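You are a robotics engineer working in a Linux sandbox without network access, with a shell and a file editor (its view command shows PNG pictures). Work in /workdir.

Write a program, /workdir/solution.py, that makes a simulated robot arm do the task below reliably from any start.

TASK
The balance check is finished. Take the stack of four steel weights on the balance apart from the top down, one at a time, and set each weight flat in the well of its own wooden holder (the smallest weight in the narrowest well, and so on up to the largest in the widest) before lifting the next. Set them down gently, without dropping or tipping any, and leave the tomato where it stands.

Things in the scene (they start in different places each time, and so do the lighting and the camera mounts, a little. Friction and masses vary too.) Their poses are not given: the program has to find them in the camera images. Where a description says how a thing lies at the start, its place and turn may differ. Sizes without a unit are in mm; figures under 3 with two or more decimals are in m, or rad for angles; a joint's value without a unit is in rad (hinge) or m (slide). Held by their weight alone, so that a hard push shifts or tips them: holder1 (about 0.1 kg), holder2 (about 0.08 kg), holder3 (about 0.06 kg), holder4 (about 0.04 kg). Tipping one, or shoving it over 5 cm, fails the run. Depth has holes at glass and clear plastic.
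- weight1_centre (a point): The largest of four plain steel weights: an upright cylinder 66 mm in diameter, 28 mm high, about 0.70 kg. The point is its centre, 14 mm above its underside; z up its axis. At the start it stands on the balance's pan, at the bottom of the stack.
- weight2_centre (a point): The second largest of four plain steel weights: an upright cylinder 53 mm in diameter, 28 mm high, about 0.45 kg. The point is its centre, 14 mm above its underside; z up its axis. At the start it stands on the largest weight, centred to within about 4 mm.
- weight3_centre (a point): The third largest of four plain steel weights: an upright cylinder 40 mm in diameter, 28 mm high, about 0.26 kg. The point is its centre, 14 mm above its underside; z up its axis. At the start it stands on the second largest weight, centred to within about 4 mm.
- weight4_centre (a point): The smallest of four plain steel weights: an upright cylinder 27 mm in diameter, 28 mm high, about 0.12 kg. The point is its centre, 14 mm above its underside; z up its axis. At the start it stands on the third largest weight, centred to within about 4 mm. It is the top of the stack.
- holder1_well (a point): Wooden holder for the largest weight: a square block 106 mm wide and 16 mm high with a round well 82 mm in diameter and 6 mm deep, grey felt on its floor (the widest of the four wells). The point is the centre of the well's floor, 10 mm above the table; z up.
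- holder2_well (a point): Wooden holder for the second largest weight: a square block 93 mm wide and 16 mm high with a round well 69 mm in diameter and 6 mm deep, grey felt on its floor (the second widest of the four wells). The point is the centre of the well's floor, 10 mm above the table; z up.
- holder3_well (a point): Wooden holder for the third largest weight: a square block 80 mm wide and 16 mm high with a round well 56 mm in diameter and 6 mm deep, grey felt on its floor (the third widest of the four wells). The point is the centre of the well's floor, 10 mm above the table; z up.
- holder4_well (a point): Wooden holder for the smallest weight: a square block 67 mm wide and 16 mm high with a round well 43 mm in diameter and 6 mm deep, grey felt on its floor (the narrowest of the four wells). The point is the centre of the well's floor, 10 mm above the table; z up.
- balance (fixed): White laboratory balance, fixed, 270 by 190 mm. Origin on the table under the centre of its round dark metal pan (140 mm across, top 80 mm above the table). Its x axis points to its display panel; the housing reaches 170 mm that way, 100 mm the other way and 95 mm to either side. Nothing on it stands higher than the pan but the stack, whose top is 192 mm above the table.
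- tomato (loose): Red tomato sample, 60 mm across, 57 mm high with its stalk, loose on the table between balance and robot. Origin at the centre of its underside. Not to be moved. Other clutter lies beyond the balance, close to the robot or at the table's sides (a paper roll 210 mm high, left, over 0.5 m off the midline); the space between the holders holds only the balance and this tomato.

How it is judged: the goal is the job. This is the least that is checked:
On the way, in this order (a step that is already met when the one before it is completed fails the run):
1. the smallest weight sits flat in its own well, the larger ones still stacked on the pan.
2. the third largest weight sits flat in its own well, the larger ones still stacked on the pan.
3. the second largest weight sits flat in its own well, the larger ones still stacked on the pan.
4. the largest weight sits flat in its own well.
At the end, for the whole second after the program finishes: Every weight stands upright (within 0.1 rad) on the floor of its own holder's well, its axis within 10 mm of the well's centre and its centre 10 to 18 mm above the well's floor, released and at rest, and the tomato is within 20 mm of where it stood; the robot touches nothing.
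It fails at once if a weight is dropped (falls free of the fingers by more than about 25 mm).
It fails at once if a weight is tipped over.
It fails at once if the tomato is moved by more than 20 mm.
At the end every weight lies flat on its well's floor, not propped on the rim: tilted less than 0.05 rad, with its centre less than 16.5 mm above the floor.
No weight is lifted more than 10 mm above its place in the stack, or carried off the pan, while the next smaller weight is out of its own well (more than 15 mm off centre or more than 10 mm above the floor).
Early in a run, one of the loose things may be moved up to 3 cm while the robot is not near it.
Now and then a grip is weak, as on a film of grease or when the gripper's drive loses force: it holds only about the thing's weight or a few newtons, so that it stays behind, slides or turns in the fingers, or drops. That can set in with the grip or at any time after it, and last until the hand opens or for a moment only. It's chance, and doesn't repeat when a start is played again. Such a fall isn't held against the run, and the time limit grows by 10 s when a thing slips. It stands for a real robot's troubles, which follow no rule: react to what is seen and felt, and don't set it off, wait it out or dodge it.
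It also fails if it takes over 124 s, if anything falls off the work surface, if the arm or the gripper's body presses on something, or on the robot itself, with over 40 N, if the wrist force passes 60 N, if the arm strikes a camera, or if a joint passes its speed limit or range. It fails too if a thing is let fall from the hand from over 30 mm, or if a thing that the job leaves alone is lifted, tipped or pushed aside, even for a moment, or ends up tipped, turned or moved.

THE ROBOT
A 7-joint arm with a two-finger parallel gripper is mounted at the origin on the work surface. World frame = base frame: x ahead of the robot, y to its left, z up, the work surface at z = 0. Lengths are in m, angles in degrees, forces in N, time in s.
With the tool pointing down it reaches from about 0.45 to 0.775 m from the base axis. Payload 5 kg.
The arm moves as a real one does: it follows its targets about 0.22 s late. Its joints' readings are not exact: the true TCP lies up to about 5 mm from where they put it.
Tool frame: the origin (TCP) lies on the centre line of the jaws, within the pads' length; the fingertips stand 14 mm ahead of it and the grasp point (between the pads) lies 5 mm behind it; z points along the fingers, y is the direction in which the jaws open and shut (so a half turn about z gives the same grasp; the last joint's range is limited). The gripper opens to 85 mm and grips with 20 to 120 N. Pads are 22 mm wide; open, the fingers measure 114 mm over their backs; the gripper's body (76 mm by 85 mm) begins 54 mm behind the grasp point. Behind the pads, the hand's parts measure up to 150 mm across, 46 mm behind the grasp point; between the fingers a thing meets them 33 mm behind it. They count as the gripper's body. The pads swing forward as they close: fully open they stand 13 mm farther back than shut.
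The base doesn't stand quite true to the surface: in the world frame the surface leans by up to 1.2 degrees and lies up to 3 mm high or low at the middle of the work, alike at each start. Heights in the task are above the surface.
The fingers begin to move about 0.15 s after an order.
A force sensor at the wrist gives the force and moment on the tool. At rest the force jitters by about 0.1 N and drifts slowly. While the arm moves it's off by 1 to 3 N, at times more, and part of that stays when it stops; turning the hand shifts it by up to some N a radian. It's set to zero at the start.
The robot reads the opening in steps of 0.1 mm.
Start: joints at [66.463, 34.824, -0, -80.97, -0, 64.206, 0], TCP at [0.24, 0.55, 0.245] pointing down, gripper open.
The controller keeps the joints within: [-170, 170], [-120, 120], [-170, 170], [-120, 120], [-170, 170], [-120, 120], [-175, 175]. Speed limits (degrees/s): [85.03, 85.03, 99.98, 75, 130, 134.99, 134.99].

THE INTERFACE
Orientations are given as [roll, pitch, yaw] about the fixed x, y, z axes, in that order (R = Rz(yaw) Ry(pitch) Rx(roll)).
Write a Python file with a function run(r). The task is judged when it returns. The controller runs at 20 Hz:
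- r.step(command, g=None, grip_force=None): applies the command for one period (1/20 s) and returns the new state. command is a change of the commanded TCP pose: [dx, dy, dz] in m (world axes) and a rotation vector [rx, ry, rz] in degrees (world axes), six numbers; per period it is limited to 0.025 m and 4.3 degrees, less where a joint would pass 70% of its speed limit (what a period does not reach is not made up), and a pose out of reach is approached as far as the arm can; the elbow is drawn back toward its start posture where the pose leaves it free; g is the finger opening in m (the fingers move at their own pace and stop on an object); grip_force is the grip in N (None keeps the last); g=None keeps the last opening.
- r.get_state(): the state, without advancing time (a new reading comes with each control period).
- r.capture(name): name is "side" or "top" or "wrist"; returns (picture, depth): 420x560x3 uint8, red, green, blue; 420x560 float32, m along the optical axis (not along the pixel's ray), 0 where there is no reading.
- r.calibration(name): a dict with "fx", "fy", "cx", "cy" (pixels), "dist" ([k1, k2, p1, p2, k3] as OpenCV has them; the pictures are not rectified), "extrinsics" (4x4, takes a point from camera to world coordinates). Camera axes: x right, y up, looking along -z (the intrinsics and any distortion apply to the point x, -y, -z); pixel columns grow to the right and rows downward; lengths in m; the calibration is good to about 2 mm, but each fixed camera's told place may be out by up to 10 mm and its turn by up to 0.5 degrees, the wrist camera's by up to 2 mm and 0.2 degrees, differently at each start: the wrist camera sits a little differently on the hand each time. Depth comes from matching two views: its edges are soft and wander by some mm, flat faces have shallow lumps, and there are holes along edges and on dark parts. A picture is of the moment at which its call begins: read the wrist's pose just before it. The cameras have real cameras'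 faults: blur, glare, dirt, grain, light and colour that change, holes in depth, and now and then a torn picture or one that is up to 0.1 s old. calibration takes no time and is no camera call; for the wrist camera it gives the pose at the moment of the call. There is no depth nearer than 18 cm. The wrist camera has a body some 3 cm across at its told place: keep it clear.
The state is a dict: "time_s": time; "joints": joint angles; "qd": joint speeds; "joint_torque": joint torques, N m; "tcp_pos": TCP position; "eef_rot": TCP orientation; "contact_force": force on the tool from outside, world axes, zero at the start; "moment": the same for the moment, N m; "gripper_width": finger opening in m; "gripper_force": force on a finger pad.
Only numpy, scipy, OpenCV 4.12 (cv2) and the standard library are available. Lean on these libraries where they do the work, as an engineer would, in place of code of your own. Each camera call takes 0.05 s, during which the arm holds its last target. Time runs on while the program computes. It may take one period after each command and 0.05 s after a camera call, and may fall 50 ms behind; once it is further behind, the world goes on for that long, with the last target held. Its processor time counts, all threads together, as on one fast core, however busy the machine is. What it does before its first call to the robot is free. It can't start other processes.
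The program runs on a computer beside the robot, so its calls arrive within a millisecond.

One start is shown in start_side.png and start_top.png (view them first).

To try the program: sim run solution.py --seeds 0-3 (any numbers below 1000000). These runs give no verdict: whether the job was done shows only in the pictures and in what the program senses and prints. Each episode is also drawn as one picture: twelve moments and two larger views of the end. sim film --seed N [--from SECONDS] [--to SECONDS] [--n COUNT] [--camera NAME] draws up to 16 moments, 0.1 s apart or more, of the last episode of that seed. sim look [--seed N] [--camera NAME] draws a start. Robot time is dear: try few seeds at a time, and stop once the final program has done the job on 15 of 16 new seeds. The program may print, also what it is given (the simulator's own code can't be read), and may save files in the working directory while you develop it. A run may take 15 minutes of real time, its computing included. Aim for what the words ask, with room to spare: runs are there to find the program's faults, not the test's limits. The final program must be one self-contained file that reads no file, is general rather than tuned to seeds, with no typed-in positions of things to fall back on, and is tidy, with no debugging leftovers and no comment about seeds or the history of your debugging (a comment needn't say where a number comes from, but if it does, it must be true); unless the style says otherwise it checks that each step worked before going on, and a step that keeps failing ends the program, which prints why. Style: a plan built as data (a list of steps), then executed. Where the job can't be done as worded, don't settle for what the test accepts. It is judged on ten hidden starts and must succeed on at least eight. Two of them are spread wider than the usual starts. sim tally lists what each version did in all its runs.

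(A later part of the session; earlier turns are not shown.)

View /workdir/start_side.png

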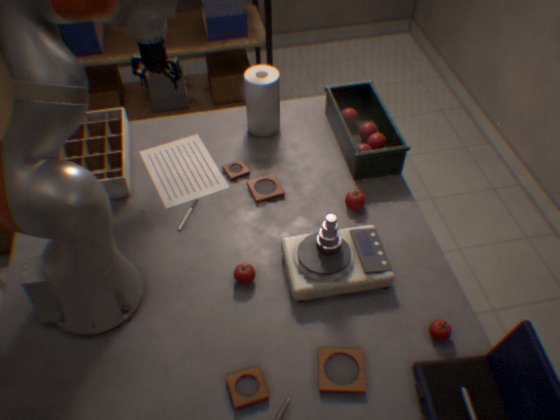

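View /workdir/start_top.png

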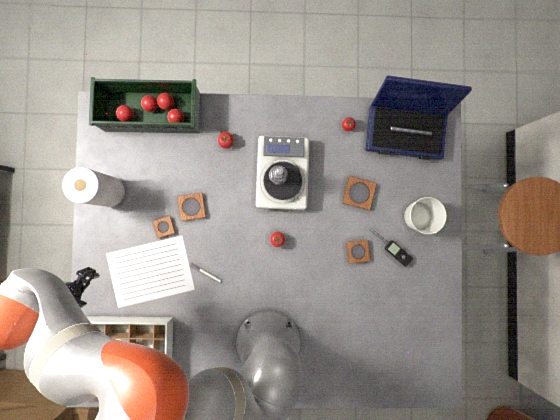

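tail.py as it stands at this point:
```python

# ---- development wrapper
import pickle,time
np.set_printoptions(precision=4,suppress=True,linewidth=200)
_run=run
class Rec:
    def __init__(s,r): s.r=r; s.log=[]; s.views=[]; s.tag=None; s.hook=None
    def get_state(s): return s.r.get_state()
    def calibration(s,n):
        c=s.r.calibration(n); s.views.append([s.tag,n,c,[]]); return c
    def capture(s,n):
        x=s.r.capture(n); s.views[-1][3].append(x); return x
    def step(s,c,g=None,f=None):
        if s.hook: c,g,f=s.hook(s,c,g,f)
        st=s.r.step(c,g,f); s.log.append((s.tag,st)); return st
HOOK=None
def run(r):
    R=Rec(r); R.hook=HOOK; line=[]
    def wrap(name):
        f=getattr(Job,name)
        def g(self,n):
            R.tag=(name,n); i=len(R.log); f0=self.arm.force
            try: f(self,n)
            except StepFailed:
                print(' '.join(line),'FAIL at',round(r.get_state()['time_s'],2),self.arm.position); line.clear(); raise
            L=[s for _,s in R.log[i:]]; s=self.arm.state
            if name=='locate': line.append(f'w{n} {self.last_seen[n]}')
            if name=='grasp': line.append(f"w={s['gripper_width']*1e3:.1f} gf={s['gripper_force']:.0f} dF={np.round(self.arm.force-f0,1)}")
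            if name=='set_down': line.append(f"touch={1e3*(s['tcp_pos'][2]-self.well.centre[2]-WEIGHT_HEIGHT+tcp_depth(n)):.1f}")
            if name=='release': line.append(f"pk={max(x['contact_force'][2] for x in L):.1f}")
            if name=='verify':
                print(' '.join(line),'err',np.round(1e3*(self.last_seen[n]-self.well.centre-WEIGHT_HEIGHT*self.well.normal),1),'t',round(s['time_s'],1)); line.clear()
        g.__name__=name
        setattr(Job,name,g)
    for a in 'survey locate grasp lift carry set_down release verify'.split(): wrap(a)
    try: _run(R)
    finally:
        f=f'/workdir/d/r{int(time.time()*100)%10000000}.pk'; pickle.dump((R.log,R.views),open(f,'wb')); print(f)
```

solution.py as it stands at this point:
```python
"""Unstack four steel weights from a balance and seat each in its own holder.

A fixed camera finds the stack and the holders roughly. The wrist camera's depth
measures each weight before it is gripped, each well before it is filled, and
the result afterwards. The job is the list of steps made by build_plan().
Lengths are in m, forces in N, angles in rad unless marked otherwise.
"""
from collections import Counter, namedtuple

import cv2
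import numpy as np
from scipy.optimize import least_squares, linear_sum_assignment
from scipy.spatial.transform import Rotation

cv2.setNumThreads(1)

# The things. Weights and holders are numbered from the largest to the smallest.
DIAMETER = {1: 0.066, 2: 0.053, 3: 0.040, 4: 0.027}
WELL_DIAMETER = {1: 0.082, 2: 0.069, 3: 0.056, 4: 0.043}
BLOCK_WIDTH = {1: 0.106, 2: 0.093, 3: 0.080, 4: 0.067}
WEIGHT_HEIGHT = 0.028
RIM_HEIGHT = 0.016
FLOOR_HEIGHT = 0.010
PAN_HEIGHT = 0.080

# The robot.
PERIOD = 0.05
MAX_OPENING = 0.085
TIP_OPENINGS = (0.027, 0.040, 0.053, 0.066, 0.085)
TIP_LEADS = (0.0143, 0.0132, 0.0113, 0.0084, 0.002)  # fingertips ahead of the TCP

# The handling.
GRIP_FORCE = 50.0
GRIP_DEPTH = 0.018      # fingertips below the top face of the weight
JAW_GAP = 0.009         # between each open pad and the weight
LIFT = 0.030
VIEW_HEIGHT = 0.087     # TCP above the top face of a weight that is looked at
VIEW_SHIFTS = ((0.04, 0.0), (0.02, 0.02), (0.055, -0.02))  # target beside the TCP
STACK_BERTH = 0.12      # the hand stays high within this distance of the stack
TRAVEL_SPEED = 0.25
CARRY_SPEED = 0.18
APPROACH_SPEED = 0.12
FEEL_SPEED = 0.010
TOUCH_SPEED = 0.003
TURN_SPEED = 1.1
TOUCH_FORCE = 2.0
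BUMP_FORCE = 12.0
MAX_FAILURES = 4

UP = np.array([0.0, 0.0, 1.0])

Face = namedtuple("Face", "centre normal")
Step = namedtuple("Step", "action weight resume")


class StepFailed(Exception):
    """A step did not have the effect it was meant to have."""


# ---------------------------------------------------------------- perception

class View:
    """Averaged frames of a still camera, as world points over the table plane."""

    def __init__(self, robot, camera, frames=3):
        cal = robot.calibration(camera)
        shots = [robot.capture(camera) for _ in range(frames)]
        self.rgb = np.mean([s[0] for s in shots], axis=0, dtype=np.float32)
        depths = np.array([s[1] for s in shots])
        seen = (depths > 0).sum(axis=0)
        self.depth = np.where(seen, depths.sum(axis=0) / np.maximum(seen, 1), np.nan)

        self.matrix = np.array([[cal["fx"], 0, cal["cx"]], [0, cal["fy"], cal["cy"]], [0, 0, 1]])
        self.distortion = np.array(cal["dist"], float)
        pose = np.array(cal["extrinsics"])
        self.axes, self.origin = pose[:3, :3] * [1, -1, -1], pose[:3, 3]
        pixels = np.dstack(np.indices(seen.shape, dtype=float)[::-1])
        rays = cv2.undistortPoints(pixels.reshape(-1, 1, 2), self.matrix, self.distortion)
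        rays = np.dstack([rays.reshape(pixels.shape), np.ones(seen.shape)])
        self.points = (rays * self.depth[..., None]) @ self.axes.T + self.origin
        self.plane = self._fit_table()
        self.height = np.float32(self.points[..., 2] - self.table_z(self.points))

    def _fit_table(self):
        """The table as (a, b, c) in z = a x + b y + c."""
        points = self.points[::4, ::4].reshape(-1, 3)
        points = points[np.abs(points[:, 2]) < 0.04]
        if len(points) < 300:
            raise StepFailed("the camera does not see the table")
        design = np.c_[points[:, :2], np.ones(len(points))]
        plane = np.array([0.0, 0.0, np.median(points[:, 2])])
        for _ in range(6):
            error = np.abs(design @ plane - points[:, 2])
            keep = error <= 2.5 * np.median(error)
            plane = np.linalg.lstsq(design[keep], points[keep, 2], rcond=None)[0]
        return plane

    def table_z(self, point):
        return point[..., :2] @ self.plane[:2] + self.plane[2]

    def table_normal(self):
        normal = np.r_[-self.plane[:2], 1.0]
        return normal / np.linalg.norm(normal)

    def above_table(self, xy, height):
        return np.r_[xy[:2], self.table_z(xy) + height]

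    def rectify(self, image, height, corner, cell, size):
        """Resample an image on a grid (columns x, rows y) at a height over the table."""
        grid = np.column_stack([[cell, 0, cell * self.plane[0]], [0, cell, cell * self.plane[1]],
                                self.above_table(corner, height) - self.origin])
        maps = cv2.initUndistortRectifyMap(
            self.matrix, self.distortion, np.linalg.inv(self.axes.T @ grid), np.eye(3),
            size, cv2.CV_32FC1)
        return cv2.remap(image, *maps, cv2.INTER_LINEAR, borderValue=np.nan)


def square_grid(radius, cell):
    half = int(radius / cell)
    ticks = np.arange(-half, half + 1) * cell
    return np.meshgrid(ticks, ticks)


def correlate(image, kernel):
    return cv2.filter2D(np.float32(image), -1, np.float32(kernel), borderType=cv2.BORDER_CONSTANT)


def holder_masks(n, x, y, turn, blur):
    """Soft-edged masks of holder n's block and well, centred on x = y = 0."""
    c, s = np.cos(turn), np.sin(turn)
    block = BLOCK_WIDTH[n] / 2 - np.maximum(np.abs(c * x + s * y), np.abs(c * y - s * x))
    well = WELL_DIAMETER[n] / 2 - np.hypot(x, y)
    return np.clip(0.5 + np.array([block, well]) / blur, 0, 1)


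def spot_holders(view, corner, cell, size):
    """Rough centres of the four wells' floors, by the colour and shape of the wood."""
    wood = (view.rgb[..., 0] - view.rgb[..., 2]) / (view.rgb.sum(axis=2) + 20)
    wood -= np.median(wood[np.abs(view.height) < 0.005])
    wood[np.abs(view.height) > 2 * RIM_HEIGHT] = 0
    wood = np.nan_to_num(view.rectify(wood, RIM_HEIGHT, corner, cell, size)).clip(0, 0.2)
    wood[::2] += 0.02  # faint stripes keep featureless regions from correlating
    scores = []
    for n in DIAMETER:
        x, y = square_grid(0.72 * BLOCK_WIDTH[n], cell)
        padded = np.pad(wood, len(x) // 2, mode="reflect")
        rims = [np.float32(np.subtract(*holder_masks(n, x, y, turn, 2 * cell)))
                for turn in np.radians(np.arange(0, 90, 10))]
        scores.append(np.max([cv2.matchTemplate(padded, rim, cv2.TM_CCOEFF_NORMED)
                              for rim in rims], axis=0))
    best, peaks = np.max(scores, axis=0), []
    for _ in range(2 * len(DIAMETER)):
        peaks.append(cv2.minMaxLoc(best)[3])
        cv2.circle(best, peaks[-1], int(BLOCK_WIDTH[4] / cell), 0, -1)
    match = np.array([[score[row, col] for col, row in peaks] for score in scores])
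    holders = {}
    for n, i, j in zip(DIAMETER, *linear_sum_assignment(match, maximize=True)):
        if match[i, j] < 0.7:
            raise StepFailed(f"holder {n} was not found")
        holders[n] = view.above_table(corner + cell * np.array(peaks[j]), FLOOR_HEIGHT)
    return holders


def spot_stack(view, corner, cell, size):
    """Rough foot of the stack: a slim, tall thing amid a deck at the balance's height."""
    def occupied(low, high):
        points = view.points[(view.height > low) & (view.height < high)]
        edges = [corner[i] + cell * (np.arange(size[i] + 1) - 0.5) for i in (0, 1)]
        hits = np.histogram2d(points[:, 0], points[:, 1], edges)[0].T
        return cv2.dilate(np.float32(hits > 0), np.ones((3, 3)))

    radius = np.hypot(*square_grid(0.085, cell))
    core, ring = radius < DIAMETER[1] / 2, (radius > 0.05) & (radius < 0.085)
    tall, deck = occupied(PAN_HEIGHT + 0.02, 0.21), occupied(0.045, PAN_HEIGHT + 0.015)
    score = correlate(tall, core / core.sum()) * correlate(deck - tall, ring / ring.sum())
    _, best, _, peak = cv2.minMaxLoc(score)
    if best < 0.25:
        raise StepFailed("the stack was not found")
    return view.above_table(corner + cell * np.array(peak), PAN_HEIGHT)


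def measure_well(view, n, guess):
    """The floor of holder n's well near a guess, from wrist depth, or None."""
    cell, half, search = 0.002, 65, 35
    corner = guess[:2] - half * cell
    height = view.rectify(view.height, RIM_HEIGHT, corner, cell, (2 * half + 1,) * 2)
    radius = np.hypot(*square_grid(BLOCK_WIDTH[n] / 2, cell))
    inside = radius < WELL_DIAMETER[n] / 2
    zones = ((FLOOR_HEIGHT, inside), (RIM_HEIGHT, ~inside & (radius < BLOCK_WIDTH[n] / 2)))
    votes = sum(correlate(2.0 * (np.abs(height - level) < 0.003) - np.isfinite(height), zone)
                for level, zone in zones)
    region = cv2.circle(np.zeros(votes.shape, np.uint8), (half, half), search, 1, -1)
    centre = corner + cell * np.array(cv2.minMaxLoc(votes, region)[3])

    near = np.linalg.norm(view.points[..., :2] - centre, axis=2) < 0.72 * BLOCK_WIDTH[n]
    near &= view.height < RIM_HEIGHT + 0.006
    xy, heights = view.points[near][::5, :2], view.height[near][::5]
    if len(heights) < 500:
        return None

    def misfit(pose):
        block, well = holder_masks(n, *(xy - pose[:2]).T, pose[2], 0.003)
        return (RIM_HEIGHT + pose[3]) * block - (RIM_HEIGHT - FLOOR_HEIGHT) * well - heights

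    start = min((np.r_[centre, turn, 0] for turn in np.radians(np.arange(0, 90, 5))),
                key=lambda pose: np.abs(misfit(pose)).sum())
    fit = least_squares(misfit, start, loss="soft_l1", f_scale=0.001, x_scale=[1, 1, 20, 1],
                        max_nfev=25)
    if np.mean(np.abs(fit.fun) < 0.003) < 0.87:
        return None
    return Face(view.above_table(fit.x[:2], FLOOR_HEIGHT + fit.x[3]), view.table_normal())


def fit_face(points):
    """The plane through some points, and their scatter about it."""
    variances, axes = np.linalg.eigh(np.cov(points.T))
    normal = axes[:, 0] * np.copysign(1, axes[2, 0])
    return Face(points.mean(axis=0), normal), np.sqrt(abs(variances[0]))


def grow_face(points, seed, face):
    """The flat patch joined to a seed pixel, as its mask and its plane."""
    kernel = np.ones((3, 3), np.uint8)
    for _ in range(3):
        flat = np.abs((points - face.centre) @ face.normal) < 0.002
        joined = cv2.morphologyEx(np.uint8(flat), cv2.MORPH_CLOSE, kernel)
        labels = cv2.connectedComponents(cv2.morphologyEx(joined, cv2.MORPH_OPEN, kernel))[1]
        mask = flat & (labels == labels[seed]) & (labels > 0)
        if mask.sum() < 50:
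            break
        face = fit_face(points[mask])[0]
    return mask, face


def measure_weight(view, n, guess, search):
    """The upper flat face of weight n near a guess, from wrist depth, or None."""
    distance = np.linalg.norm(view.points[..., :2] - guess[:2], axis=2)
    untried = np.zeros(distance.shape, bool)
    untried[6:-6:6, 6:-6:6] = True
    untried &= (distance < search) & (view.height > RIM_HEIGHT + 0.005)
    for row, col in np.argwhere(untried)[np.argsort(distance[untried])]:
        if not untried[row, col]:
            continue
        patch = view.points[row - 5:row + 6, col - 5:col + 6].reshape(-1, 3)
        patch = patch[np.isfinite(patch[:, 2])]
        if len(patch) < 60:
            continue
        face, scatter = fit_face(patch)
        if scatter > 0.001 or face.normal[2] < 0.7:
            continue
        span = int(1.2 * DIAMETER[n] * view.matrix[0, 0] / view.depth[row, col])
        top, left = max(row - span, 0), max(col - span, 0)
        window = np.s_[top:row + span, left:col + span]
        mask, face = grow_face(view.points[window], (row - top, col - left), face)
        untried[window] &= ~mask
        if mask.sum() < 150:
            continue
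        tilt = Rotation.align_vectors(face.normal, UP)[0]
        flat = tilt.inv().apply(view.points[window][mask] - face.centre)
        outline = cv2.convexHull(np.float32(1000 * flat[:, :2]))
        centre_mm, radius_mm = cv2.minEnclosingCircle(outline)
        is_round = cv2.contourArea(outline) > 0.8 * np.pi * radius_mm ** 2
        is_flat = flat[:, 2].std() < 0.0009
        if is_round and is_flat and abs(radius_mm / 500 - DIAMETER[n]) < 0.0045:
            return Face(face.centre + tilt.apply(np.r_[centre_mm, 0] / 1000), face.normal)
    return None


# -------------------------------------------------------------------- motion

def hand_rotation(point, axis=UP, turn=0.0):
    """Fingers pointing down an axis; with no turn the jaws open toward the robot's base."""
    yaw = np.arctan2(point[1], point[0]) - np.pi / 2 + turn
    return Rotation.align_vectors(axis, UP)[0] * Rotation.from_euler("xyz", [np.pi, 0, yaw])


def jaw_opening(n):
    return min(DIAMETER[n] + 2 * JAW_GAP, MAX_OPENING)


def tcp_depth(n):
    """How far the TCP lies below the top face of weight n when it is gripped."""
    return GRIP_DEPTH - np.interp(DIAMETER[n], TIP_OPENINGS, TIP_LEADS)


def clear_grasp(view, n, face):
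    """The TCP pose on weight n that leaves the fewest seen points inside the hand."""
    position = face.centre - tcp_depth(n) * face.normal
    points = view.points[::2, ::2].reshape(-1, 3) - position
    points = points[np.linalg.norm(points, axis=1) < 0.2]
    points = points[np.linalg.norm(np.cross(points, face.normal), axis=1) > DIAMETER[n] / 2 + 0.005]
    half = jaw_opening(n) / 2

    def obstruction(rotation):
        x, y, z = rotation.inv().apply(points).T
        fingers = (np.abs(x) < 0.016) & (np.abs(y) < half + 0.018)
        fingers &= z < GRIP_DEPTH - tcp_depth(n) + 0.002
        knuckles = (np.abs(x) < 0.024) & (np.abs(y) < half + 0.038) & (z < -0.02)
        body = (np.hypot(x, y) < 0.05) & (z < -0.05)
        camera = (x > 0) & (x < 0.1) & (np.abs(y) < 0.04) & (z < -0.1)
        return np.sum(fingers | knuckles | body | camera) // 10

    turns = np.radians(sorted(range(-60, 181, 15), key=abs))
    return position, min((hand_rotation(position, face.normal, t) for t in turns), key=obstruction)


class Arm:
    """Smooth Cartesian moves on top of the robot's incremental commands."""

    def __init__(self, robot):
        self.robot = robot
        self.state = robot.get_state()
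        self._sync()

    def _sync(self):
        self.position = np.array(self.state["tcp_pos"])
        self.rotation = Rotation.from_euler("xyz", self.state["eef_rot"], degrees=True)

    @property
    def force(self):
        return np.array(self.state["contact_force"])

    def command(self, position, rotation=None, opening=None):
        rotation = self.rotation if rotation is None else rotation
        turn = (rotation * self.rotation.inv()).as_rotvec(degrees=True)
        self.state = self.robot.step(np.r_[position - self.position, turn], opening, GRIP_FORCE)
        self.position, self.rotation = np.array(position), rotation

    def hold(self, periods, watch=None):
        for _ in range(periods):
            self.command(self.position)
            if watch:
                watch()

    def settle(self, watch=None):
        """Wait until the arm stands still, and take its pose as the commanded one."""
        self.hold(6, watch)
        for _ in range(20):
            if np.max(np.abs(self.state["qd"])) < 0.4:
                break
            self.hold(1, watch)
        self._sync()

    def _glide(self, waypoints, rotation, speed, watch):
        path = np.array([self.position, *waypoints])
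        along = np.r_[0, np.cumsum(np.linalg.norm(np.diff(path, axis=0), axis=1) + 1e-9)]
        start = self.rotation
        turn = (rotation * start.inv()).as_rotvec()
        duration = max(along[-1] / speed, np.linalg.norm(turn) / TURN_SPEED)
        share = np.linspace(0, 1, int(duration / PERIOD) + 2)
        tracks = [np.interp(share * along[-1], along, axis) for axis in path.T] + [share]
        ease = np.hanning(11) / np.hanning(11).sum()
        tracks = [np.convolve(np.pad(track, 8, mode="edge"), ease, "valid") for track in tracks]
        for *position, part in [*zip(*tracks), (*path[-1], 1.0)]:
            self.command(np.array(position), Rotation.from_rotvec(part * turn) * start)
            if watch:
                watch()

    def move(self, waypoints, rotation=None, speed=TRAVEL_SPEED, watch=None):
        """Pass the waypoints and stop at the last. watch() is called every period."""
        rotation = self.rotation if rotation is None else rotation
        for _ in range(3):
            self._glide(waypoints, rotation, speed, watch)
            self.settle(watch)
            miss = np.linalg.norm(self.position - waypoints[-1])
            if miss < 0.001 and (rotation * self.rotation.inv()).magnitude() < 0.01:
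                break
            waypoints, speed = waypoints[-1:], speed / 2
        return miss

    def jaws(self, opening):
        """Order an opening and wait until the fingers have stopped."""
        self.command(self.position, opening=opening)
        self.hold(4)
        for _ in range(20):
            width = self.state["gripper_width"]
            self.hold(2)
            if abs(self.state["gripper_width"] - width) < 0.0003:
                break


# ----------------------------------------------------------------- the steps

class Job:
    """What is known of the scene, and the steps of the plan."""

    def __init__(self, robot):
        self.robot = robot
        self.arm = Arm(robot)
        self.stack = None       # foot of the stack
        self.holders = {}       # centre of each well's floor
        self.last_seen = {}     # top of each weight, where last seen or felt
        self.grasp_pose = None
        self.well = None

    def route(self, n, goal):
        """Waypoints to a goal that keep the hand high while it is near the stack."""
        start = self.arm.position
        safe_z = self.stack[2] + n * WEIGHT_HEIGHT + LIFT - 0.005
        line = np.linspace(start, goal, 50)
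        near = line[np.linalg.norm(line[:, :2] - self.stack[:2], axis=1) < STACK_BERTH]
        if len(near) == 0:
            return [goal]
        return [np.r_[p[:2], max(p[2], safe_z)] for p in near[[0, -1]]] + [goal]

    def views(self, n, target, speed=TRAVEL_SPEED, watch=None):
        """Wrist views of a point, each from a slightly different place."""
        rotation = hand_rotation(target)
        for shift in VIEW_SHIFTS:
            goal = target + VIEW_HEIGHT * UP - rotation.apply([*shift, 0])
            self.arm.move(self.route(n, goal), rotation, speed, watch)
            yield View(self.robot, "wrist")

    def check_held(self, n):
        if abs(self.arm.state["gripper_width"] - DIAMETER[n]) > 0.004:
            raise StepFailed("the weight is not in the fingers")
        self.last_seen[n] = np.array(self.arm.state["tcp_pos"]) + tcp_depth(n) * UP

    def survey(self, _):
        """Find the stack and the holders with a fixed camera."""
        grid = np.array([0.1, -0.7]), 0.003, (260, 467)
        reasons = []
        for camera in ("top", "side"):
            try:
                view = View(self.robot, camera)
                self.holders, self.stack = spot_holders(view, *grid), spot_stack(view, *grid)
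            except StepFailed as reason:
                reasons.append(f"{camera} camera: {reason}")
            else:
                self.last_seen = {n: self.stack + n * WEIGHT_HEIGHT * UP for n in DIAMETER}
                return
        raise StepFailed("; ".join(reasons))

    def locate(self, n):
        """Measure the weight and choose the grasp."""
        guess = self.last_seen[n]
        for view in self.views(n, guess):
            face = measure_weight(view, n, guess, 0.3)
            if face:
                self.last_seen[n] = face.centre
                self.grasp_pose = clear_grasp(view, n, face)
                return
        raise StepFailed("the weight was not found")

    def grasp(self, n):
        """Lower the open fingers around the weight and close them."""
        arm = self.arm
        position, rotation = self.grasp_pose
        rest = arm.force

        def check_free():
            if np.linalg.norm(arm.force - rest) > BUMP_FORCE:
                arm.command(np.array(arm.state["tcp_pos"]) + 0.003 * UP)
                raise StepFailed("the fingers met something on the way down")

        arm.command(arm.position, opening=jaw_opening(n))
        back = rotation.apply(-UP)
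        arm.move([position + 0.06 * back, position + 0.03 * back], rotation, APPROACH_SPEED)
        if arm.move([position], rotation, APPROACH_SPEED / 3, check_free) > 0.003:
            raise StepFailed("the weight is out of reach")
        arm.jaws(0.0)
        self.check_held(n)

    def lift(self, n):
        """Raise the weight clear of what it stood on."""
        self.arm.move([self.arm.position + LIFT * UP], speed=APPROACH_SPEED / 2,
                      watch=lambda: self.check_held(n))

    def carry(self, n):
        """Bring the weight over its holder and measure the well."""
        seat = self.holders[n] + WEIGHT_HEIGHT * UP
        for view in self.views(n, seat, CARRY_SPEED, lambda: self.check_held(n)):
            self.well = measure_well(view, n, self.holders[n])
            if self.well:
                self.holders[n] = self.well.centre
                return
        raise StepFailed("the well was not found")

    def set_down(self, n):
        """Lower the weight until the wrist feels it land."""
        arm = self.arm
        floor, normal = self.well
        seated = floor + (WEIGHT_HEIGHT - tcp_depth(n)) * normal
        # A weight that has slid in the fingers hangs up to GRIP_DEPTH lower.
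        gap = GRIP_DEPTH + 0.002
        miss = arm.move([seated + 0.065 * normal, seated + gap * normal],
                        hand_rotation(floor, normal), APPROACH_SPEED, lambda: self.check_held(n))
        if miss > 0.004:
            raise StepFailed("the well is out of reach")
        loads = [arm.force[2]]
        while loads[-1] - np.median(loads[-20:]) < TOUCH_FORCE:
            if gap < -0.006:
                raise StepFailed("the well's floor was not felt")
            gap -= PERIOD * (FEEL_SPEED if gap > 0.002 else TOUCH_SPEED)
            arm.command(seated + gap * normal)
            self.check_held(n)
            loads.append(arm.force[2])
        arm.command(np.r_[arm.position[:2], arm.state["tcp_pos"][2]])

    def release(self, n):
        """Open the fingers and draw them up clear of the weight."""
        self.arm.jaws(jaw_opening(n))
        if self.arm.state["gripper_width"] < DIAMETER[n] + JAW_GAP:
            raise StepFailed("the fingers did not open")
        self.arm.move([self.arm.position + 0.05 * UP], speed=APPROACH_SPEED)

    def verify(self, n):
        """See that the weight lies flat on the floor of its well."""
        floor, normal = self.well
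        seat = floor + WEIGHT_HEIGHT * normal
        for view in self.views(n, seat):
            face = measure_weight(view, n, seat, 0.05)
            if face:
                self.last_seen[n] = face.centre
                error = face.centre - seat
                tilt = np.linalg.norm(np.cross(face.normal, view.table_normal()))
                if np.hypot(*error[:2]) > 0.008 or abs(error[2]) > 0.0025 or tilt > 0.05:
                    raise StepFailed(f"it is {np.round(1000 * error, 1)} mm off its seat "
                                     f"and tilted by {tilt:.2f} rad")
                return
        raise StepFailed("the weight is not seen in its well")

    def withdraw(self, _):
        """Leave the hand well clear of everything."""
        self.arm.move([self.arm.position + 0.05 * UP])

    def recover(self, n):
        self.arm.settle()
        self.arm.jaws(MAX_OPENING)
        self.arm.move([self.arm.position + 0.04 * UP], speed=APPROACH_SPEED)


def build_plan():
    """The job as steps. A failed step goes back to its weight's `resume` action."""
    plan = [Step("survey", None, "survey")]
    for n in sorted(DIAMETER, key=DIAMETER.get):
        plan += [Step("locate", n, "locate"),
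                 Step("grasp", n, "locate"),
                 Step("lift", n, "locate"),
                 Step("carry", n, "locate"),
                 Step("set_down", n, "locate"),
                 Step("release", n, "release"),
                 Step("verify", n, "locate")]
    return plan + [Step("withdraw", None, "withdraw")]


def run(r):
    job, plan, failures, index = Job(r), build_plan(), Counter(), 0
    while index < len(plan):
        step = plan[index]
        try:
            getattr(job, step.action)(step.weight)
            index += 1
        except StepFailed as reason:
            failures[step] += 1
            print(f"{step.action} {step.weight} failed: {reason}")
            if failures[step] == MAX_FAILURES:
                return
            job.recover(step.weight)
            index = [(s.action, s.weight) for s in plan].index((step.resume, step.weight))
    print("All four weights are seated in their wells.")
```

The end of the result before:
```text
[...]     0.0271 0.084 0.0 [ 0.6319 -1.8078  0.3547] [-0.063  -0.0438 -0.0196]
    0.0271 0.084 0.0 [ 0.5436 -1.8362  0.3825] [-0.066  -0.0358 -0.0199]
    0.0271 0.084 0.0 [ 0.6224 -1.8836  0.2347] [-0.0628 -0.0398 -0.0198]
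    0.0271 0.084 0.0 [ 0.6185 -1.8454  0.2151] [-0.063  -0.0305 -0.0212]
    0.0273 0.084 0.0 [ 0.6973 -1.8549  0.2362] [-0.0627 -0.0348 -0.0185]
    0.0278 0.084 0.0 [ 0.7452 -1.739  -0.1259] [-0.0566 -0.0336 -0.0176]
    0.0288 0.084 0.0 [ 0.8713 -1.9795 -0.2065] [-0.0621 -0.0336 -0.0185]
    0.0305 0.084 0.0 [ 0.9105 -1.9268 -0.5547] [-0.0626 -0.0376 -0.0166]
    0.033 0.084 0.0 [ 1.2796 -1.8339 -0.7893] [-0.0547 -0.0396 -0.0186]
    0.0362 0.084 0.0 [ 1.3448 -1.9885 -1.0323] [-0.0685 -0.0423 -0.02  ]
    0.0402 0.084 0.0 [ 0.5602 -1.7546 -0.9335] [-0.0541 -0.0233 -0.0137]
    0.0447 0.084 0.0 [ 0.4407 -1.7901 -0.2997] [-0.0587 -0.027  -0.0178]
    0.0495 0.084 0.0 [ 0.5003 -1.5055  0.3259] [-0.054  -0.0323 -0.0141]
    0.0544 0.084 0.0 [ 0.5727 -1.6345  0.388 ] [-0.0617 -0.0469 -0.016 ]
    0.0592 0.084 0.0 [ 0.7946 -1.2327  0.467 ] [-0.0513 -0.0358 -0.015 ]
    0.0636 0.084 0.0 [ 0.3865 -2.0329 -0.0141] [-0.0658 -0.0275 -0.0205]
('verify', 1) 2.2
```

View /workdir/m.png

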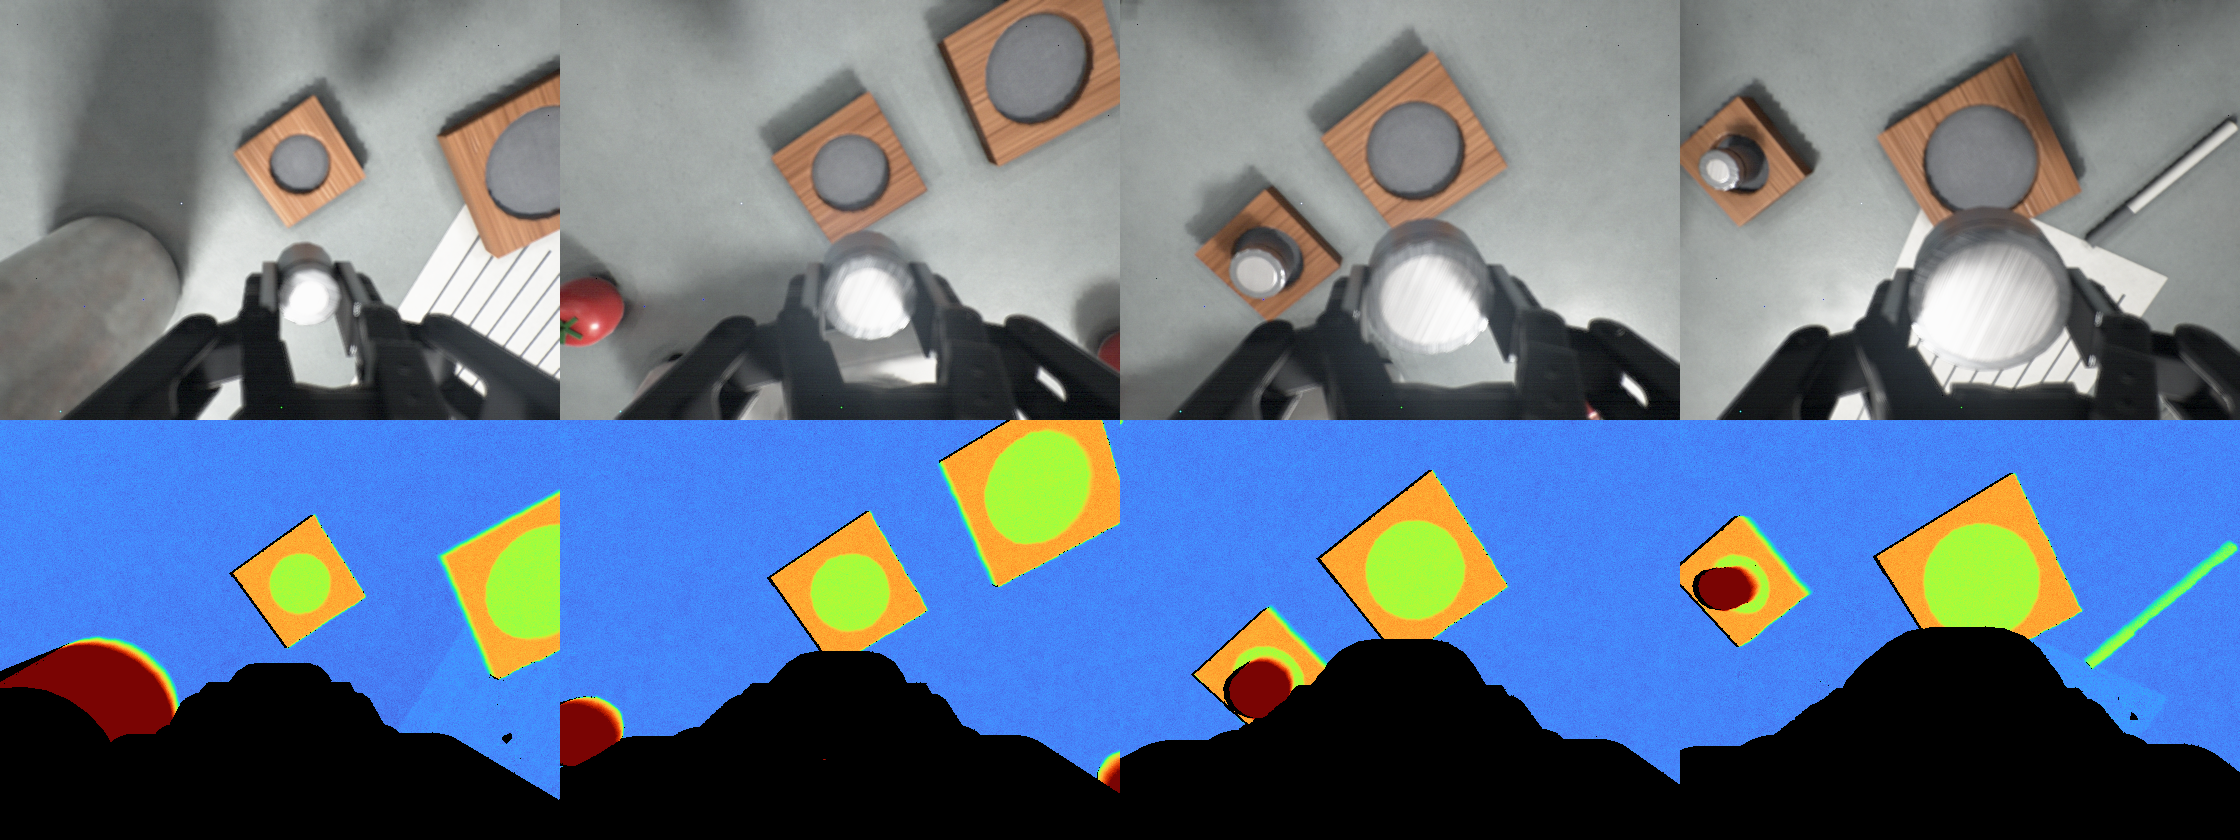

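```bash
cd /workdir; rm d/r1688831.pk; cat > ed.py <<'E'
s=open('solution.py').read()
def rep(a,b):
    global s
    assert s.count(a)==1,a
    s=s.replace(a,b)
def between(a,b,new):
    global s
    i=s.index(a); j=s.index(b,i) if b else len(s)
    s=s[:i]+new+s[j:]
E
cat ed.py - > e1.py <<'E'
rep("WEIGHT_HEIGHT = 0.028\n","LOAD = {1: 6.9, 2: 4.4, 3: 2.6, 4: 1.2}\nWEIGHT_HEIGHT = 0.028\n")
rep("MAX_OPENING = 0.085\n","REACH = (0.45, 0.75)\nMAX_OPENING = 0.085\n")
between("LIFT = 0.030","TRAVEL_SPEED",'''TRIAL_LIFT = 0.004
LIFT = 0.030
VIEW_HEIGHT = 0.087     # TCP above the top face of a weight that is looked at
VIEW_SHIFTS = ((0.035, 0.0), (0.012, -0.02), (0.05, 0.02))  # target beside the TCP
CRUISE_HEIGHT = 0.120   # TCP above the table, at the least, on the way somewhere
SEARCH_HEIGHT = 0.280
BERTH = 0.12            # room for the hand around the stack and tall clutter
''')
rep("FEEL_SPEED = 0.010","FEEL_SPEED = 0.007")
rep('''meant to have."""
''','''meant to have."""


class WeightLost(StepFailed):
    """The weight is neither in the fingers nor where it belongs."""
''')
rep('"action weight resume"','"action weight if_lost"')
rep('''        knuckles = (np.abs(x) < 0.024) & (np.abs(y) < half + 0.038) & (z < -0.02)
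        body = (np.hypot(x, y) < 0.05) & (z < -0.05)
''','''        knuckles = (np.abs(x) < 0.024) & (np.abs(y) < half / 2 + 0.06) & (z < -0.02)
        body = (np.hypot(x, y) < np.where(z < -0.15, 0.08, 0.05)) & (z < -0.05)
''')
between("    def move(self, waypoints","    def jaws",'''    def move(self, waypoints, rotation=None, speed=TRAVEL_SPEED, watch=None, tolerance=0.008):
        """Pass the waypoints, stop at the last and return the miss. watch() runs each period."""
        rotation = self.rotation if rotation is None else rotation
        for _ in range(3):
            self._glide(waypoints, rotation, speed, watch)
            self.settle(watch)
            miss = np.linalg.norm(self.position - waypoints[-1])
            if miss < tolerance and (rotation * self.rotation.inv()).magnitude() < 0.02:
                break
            waypoints, speed = waypoints[-1:], speed / 2
        return miss

    def weigh(self):
        """The mean downward pull on the tool while it stands still."""
        pulls = []
        self.hold(4, lambda: pulls.append(-self.force[2]))
        return np.mean(pulls)

''')
between("class Job:",None,'''class Job:
    """What is known of the scene, and the steps of the plan."""

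    def __init__(self, robot):
        self.robot = robot
        self.arm = Arm(robot)
        self.stack = None       # foot of the stack
        self.holders = {}       # centre of each well's floor
        self.clutter = None     # x, y of points on other tall things
        self.last_seen = {}     # top of each weight, where last seen or felt
        self.grasp_pose = None
        self.seat_pose = None
        self.seat = None        # top face of the current weight once it is in its well
        self.tare = 0.0

    def route(self, n, goal):
        """Waypoints to a goal: up first, and high near the stack, the goal included."""
        start = self.arm.position.copy()
        start[2] = max(start[2], self.stack[2] - PAN_HEIGHT + CRUISE_HEIGHT)
        line = np.linspace(start, goal, 50)
        near = np.linalg.norm(line[:, :2] - self.stack[:2], axis=1) < BERTH
        if not near.any():
            return [start, goal]
        line[near, 2] = np.maximum(line[near, 2],
                                   self.stack[2] + n * WEIGHT_HEIGHT - tcp_depth(n) + LIFT)
        return [*line[:1], *line[near][[0, -1]], line[-1]]

    def views(self, n, target, speed=TRAVEL_SPEED, watch=None):
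        """Wrist views of a point from slightly different places, the roomiest first."""
        def crowding(goal):
            return -np.linalg.norm(self.clutter - goal[:2], axis=1).min(initial=BERTH)

        rotation = hand_rotation(target)
        goals = [target + VIEW_HEIGHT * UP - rotation.apply([*s, 0]) for s in VIEW_SHIFTS]
        for goal in sorted(goals, key=crowding):
            self.arm.move(self.route(n, goal), rotation, speed, watch)
            yield View(self.robot, "wrist")

    def search(self, n):
        """Look for a stray weight from high up, around where it was last."""
        guess = self.last_seen[n]
        z = self.stack[2] - PAN_HEIGHT + SEARCH_HEIGHT
        for outward, around in ((0, 0), (0, 0.45), (0, -0.35), (-0.2, 0), (0.2, 0)):
            radius = np.clip(np.hypot(*guess[:2]) + outward, *REACH)
            bearing = np.arctan2(guess[1], guess[0]) + around
            goal = np.array([radius * np.cos(bearing), radius * np.sin(bearing), z])
            self.arm.move([np.r_[self.arm.position[:2], z], goal], hand_rotation(goal))
            face = measure_weight(View(self.robot, "wrist"), n, goal, 0.3)
            if face:
                self.last_seen[n] = face.centre
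                return
        raise StepFailed("no upright weight of this size is in sight")

    def check_held(self, n):
        if self.arm.state["gripper_width"] < DIAMETER[n] - 0.012:
            raise WeightLost("the weight has slipped out of the fingers")
        self.last_seen[n] = np.array(self.arm.state["tcp_pos"]) + tcp_depth(n) * UP

    def survey(self, _):
        """Find the stack, the holders and tall clutter with a fixed camera."""
        grid = np.array([0.1, -0.7]), 0.003, (260, 467)
        reasons = []
        for camera in ("top", "side"):
            try:
                view = View(self.robot, camera)
                self.holders, self.stack = spot_holders(view, *grid), spot_stack(view, *grid)
                break
            except StepFailed as reason:
                reasons.append(f"{camera} camera: {reason}")
        else:
            raise StepFailed("; ".join(reasons))
        tall = np.uint8((view.height > 0.1) & (view.height < 0.225))
        tall = view.points[cv2.morphologyEx(tall, cv2.MORPH_OPEN, np.ones((3, 3))) > 0][:, :2]
        self.clutter = tall[np.linalg.norm(tall - self.stack[:2], axis=1) > BERTH]
        self.last_seen = {n: self.stack + n * WEIGHT_HEIGHT * UP for n in DIAMETER}

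    def locate(self, n):
        """Measure the weight from close by and choose the grasp."""
        for _ in range(3):
            guess = self.last_seen[n]
            for view in self.views(n, guess):
                face = measure_weight(view, n, guess, 0.3)
                if face:
                    break
            else:
                self.search(n)
                continue
            self.last_seen[n] = face.centre
            if np.linalg.norm(face.centre - guess) < 0.045:
                self.stack = view.above_table(self.stack, PAN_HEIGHT)
                self.grasp_pose = clear_grasp(view, n, face)
                return
        raise StepFailed("the weight could not be measured from close by")

    def grasp(self, n):
        """Lower the open fingers around the weight and close them softly."""
        arm = self.arm
        position, rotation = self.grasp_pose
        back = rotation.apply(-UP)
        entry = position + 0.03 * back
        arm.command(arm.position, opening=jaw_opening(n))
        arm.move([np.r_[entry[:2], arm.position[2] - 0.025]], rotation, APPROACH_SPEED,
                 tolerance=0.003)
        rest = arm.force

        def check_free():
            if np.linalg.norm(arm.force - rest) > BUMP_FORCE:
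                arm.command(np.array(arm.state["tcp_pos"]) + 0.005 * back)
                raise WeightLost("the fingers met something on the way down")

        if arm.move([entry, position], rotation, APPROACH_SPEED / 2, check_free, 0.001) > 0.003:
            raise WeightLost("the weight is out of reach")
        self.tare = arm.weigh()
        for excess in np.arange(0.005, -0.004, -0.001):
            arm.command(arm.position, opening=DIAMETER[n] + excess)
        arm.jaws(0.0)
        if abs(arm.state["gripper_width"] - DIAMETER[n]) > 0.004:
            raise WeightLost("the fingers did not close on the weight")

    def lift(self, n):
        """Raise the weight a little, feel that it came along, and raise it clear."""
        arm = self.arm
        start = arm.position
        arm.move([start + TRIAL_LIFT * UP], speed=APPROACH_SPEED / 4)
        if arm.weigh() - self.tare < 0.7 * LOAD[n] - 0.3:
            raise WeightLost("the wrist does not feel the weight's load")
        arm.move([start + LIFT * UP], speed=APPROACH_SPEED, watch=lambda: self.check_held(n))

    def carry(self, n):
        """Bring the weight over its holder and measure the well."""
        target = self.holders[n] + WEIGHT_HEIGHT * UP
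        for view in self.views(n, target, CARRY_SPEED, lambda: self.check_held(n)):
            floor = measure_well(view, n, self.holders[n])
            if floor:
                self.holders[n] = floor.centre
                self.seat = Face(floor.centre + WEIGHT_HEIGHT * floor.normal, floor.normal)
                self.seat_pose = clear_grasp(view, n, self.seat)
                return
        raise StepFailed("the well was not found")

    def set_down(self, n):
        """Lower the weight until the wrist feels it land, or just past the floor's level."""
        arm, normal = self.arm, self.seat.normal
        seated, rotation = self.seat_pose
        gap = GRIP_DEPTH + 0.002  # a weight that has slid in the fingers lands early
        miss = arm.move([seated + 0.065 * normal, seated + gap * normal], rotation,
                        APPROACH_SPEED, lambda: self.check_held(n), 0.002)
        if miss > 0.004:
            raise StepFailed("the well is out of reach")
        loads = [arm.force[2]]
        while loads[-1] - np.median(loads[-20:]) < TOUCH_FORCE and gap > -0.003:
            gap -= PERIOD * (FEEL_SPEED if gap > 0.002 else TOUCH_SPEED)
            arm.command(seated + gap * normal)
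            self.check_held(n)
            loads.append(arm.force[2])
        arm.command(np.r_[arm.position[:2], arm.state["tcp_pos"][2]])

    def release(self, n):
        """Open the fingers."""
        self.arm.jaws(jaw_opening(n))
        if self.arm.state["gripper_width"] < DIAMETER[n] + JAW_GAP:
            raise StepFailed("the fingers did not open")

    def verify(self, n):
        """See that the weight lies flat on the floor of its well."""
        for view in self.views(n, self.seat.centre):
            face = measure_weight(view, n, self.seat.centre, 0.15)
            if face:
                self.last_seen[n] = face.centre
                error = face.centre - self.seat.centre
                tilt = np.linalg.norm(np.cross(face.normal, view.table_normal()))
                if np.hypot(*error[:2]) > 0.008 or abs(error[2]) > 0.002 or tilt > 0.05:
                    raise WeightLost(f"the weight is {np.round(1000 * error, 1)} mm off its "
                                     f"seat and tilted by {tilt:.2f} rad")
                return
        raise WeightLost("the weight is not seen in its well")

    def withdraw(self, _):
        """Leave the hand well clear of everything."""
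        self.arm.move([self.arm.position + 0.03 * UP])

    def free_hand(self, n):
        """Stop, and open the fingers that no longer carry the weight."""
        self.arm.jaws(jaw_opening(n))
        self.arm.settle()


def build_plan():
    """The job as steps. A failed step is repeated; a lost weight leads to `if_lost`."""
    plan = [Step("survey", None, if_lost=None)]
    for n in sorted(DIAMETER, key=DIAMETER.get):
        plan += [Step("locate", n, if_lost=None),
                 Step("grasp", n, if_lost="locate"),
                 Step("lift", n, if_lost="locate"),
                 Step("carry", n, if_lost="locate"),
                 Step("set_down", n, if_lost="verify"),
                 Step("release", n, if_lost=None),
                 Step("verify", n, if_lost="locate")]
    return plan + [Step("withdraw", None, if_lost=None)]


def run(r):
    job, plan, failures, index = Job(r), build_plan(), Counter(), 0
    while index < len(plan):
        step = plan[index]
        try:
            getattr(job, step.action)(step.weight)
            index += 1
        except StepFailed as reason:
            name = step.action + (f" (weight {step.weight})" if step.weight else "")
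            failures[step] += 1
            if failures[step] == MAX_FAILURES:
                print(f"Giving up: {name} failed {MAX_FAILURES} times: {reason}")
                return
            print(f"{name} failed: {reason}")
            if isinstance(reason, WeightLost):
                job.free_hand(step.weight)
                index = [s[:2] for s in plan].index((step.if_lost, step.weight))
    print("All four weights are seated in their wells.")
''')
open('solution.py','w').write(s)
s=open('tail.py').read()
rep("s.views[-1][3].append(x)","s.views[-1][3].append((cv2.imencode('.jpg',x[0])[1],cv2.imencode('.png',np.uint16(np.clip(x[1],0,6)*1e4),[cv2.IMWRITE_PNG_COMPRESSION,1])[1]) if 0 else x)")
rep("s.views[-1][3].append((cv2.imencode('.jpg',x[0])[1],cv2.imencode('.png',np.uint16(np.clip(x[1],0,6)*1e4),[cv2.IMWRITE_PNG_COMPRESSION,1])[1]) if 0 else x)","s.views[-1][3].append(x)")
rep("self.well.centre[2]-WEIGHT_HEIGHT+tcp_depth(n)","self.seat_pose[0][2]")
rep("self.well.centre-WEIGHT_HEIGHT*self.well.normal","self.seat.centre")
rep("dF={np.round(self.arm.force-f0,1)}\")","gpk={max(x['contact_force'][2] for x in L):.0f}\")\n            if name=='lift': line.append(f'load={R.w[-1]-self.tare:.2f}')\n            if name=='carry': line.append(f'clr={np.linalg.norm(self.clutter-self.arm.position[:2],axis=1).min():.3f}')")
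rep("    try: _run(R)\n","    R.w=[]; w=Arm.weigh\n    def ww(s): R.w.append(w(s)); return R.w[-1]\n    Arm.weigh=ww\n    try: _run(R)\n")
between("        f=f'/workdir/d/r",None,"""        import os; f=f'/workdir/d/r{int(time.time()*1000)%100000000}'; os.mkdir(f); pickle.dump(R.log,open(f+'/log','wb')); print(f)
        for i,v in enumerate(R.views[:40]): pickle.dump(v,open(f+f'/v{i:02d}','wb'))
""")
open('tail.py','w').write(s)
E
python3 e1.py; cat solution.py tail.py > dev.py; time sim run dev.py --seeds 4-9
```

```text
seed 4: ran (86.87 s, 0.12 s of it while the program computed)
  peaks (forces smoothed over 0.04 s; joint_speed as a share of its limit): {'wrist_N': 14.42, 'joint_speed': 0.34}
  printed:
    w4 [ 0.6312 -0.0101  0.1857] w=25.3 gf=49 gpk=5 load=1.25 clr=0.419 touch=0.0 pk=9.7 err [ 0.5 -0.3 -0.1] t 24.2
    w3 [ 0.6335 -0.0078  0.158 ] w=38.4 gf=50 gpk=7 load=2.58 clr=0.152 touch=0.1 pk=3.9 err [ 0.6  0.1 -0.1] t 44.4
    w2 [ 0.633  -0.0083  0.13  ] w=51.5 gf=50 gpk=10 load=3.80 clr=0.288 touch=0.3 pk=9.5 err [ 0.6  0.2 -0.1] t 65.1
    w1 [ 0.6338 -0.0063  0.102 ] w=64.6 gf=52 gpk=14 load=6.52 clr=0.345 touch=0.4 pk=15.6 err [ 0.3 -0.6 -0. ] t 84.5
    All four weights are seated in their wells.
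    /workdir/d/r17053438
seed 5: ran (90.37 s, 0.07 s of it while the program computed)
  peaks (forces smoothed over 0.04 s; joint_speed as a share of its limit): {'wrist_N': 16.19, 'joint_speed': 0.39}
  printed:
    w4 [0.6078 0.0212 0.1871] w=25.2 gf=49 gpk=6 load=1.56 clr=0.391 touch=-0.0 pk=6.8 err [ 0.1 -0.1 -0.2] t 23.6
    w3 [0.6091 0.024  0.1594] w=38.4 gf=49 gpk=8 load=2.20 clr=0.253 touch=0.1 pk=17.3 err [ 0.  -0.1 -0.2] t 44.1
    w2 [0.6073 0.023  0.1314] w=51.4 gf=50 gpk=12 load=4.31 clr=0.415 touch=0.5 pk=5.6 err [-0.2  0.  -0. ] t 66.1
    w1 [0.6035 0.0249 0.1035] w=64.5 gf=51 gpk=16 load=7.95 clr=0.200 touch=0.8 pk=0.4 err [-0.3 -0.2 -0.1] t 88.0
    All four weights are seated in their wells.
    /workdir/d/r17056463
seed 6: ran (107.44 s, 0.09 s of it while the program computed)
  peaks (forces smoothed over 0.04 s; joint_speed as a share of its limit): {'wrist_N': 15.64, 'joint_speed': 0.33}
  printed:
    w4 [ 0.6256 -0.0189  0.1899] w=25.0 gf=49 gpk=6 load=1.02 clr=0.301 touch=0.0 pk=5.9 err [-0.1 -0.2 -0.2] t 24.1
    w3 [ 0.6232 -0.0181  0.1623] w=38.2 gf=49 gpk=8 load=2.09 clr=0.132 touch=0.2 pk=8.1 err [ 0.4  0.  -0.3] t 47.0
    w2 [ 0.6242 -0.0151  0.1342] w=51.2 gf=54 gpk=11 FAIL at 57.84 [ 0.6241 -0.0151  0.1574]
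    lift (weight 2) failed: the weight has slipped out of the fingers
    w2 [ 0.6182 -0.0148  0.1342] w=51.3 gf=50 gpk=11 load=4.89 clr=0.440 touch=0.0 pk=7.0 err [ 0.4  0.  -0.2] t 77.3
    w1 [ 0.6253 -0.0128  0.1063] w=64.4 gf=51 gpk=15 FAIL at 86.44 [ 0.6251 -0.0128  0.1005]
    lift (weight 1) failed: the wrist does not feel the weight's load
    w1 [ 0.625  -0.0131  0.1061] w=64.4 gf=51 gpk=15 load=6.18 clr=0.195 touch=0.3 pk=2.1 err [-0.1  0.2 -0.2] t 105.1
    All four weights are seated in their wells.
    /workdir/d/r17079303
seed 7: ran (93.91 s, 0.11 s of it while the program computed)
  peaks (forces smoothed over 0.04 s; joint_speed as a share of its limit): {'wrist_N': 16.32, 'joint_speed': 0.31}
  printed:
    w4 [0.6078 0.0555 0.1881] w=25.2 gf=49 gpk=6 load=1.40 clr=0.411 touch=-0.0 pk=7.7 err [ 1.  -0.4 -0.1] t 23.7
    w3 [0.6081 0.0556 0.1604] w=38.4 gf=49 gpk=8 load=2.37 clr=0.235 touch=0.2 pk=12.9 err [ 0.7  0.6 -0.2] t 46.2
    w2 [0.6059 0.0563 0.1323] w=51.4 gf=50 gpk=11 load=5.40 clr=0.429 touch=0.4 pk=6.1 err [ 0.7 -0.7  0. ] t 68.9
    w1 [0.606  0.0545 0.1045] w=64.5 gf=51 gpk=16 load=6.31 clr=0.152 touch=0.7 pk=3.5 err [ 1.   0.7 -0.1] t 91.6
    All four weights are seated in their wells.
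    /workdir/d/r17059276
seed 8: ran (101.14 s, 0.09 s of it while the program computed)
  peaks (forces smoothed over 0.04 s; joint_speed as a share of its limit): {'wrist_N': 15.38, 'joint_speed': 0.28}
  printed:
    w4 [0.6071 0.0445 0.1881] w=25.2 gf=49 gpk=6 load=1.30 clr=0.283 touch=-0.0 pk=6.4 err [ 0.8  0.2 -0.2] t 23.4
    w3 [0.6056 0.0462 0.1604] w=39.1 gf=22 gpk=8 FAIL at 33.19 [0.6055 0.0462 0.1857]
    lift (weight 3) failed: the weight has slipped out of the fingers
    w3 [0.6009 0.0454 0.1603] w=38.4 gf=49 gpk=8 load=2.61 clr=0.458 touch=-0.1 pk=10.8 err [ 1.  -0.1 -0. ] t 53.7
    w2 [0.6078 0.0467 0.1325] w=51.4 gf=50 gpk=11 load=4.31 clr=0.181 touch=0.4 pk=4.8 err [ 0.7  0.8 -0.2] t 76.4
    w1 [0.6093 0.0453 0.1043] w=64.5 gf=51 gpk=15 load=6.25 clr=0.300 touch=0.7 pk=1.8 err [ 0.7 -0.5 -0.1] t 98.8
    All four weights are seated in their wells.
    /workdir/d/r17163333
seed 9: ran (88.28 s, 0.08 s of it while the program computed)
  peaks (forces smoothed over 0.04 s; joint_speed as a share of its limit): {'wrist_N': 15.05, 'joint_speed': 0.48}
  printed:
    w4 [ 0.6358 -0.0057  0.1879] w=25.2 gf=49 gpk=5 load=1.02 clr=0.351 touch=-0.1 pk=7.2 err [-0.8 -0.  -0.1] t 23.6
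    w3 [ 0.6387 -0.0055  0.1601] w=38.4 gf=49 gpk=8 load=2.43 clr=0.310 touch=0.4 pk=4.1 err [-0.3 -0.1  0. ] t 44.3
    w2 [ 0.6349 -0.0066  0.1322] w=51.4 gf=50 gpk=10 load=5.23 clr=0.189 touch=0.6 pk=1.3 err [-0.3 -0.2 -0. ] t 66.1
    w1 [ 0.6318 -0.0057  0.1042] w=64.5 gf=51 gpk=14 load=6.19 clr=0.349 touch=0.6 pk=12.5 err [-0.3  0.2  0. ] t 85.8
    All four weights are seated in their wells.
    /workdir/d/r17147873
seed 4 drawn, picture: /workdir/pics/film_13_4.png
seed 5 drawn, picture: /workdir/pics/film_13_5.png
seed 6 drawn, picture: /workdir/pics/film_13_6.png
seed 7 drawn, picture: /workdir/pics/film_13_7.png
seed 8 drawn, picture: /workdir/pics/film_13_8.png
seed 9 drawn, picture: /workdir/pics/film_13_9.png
6 run

real	3m23.833s
user	0m0.022s
sys	0m0.008s
```

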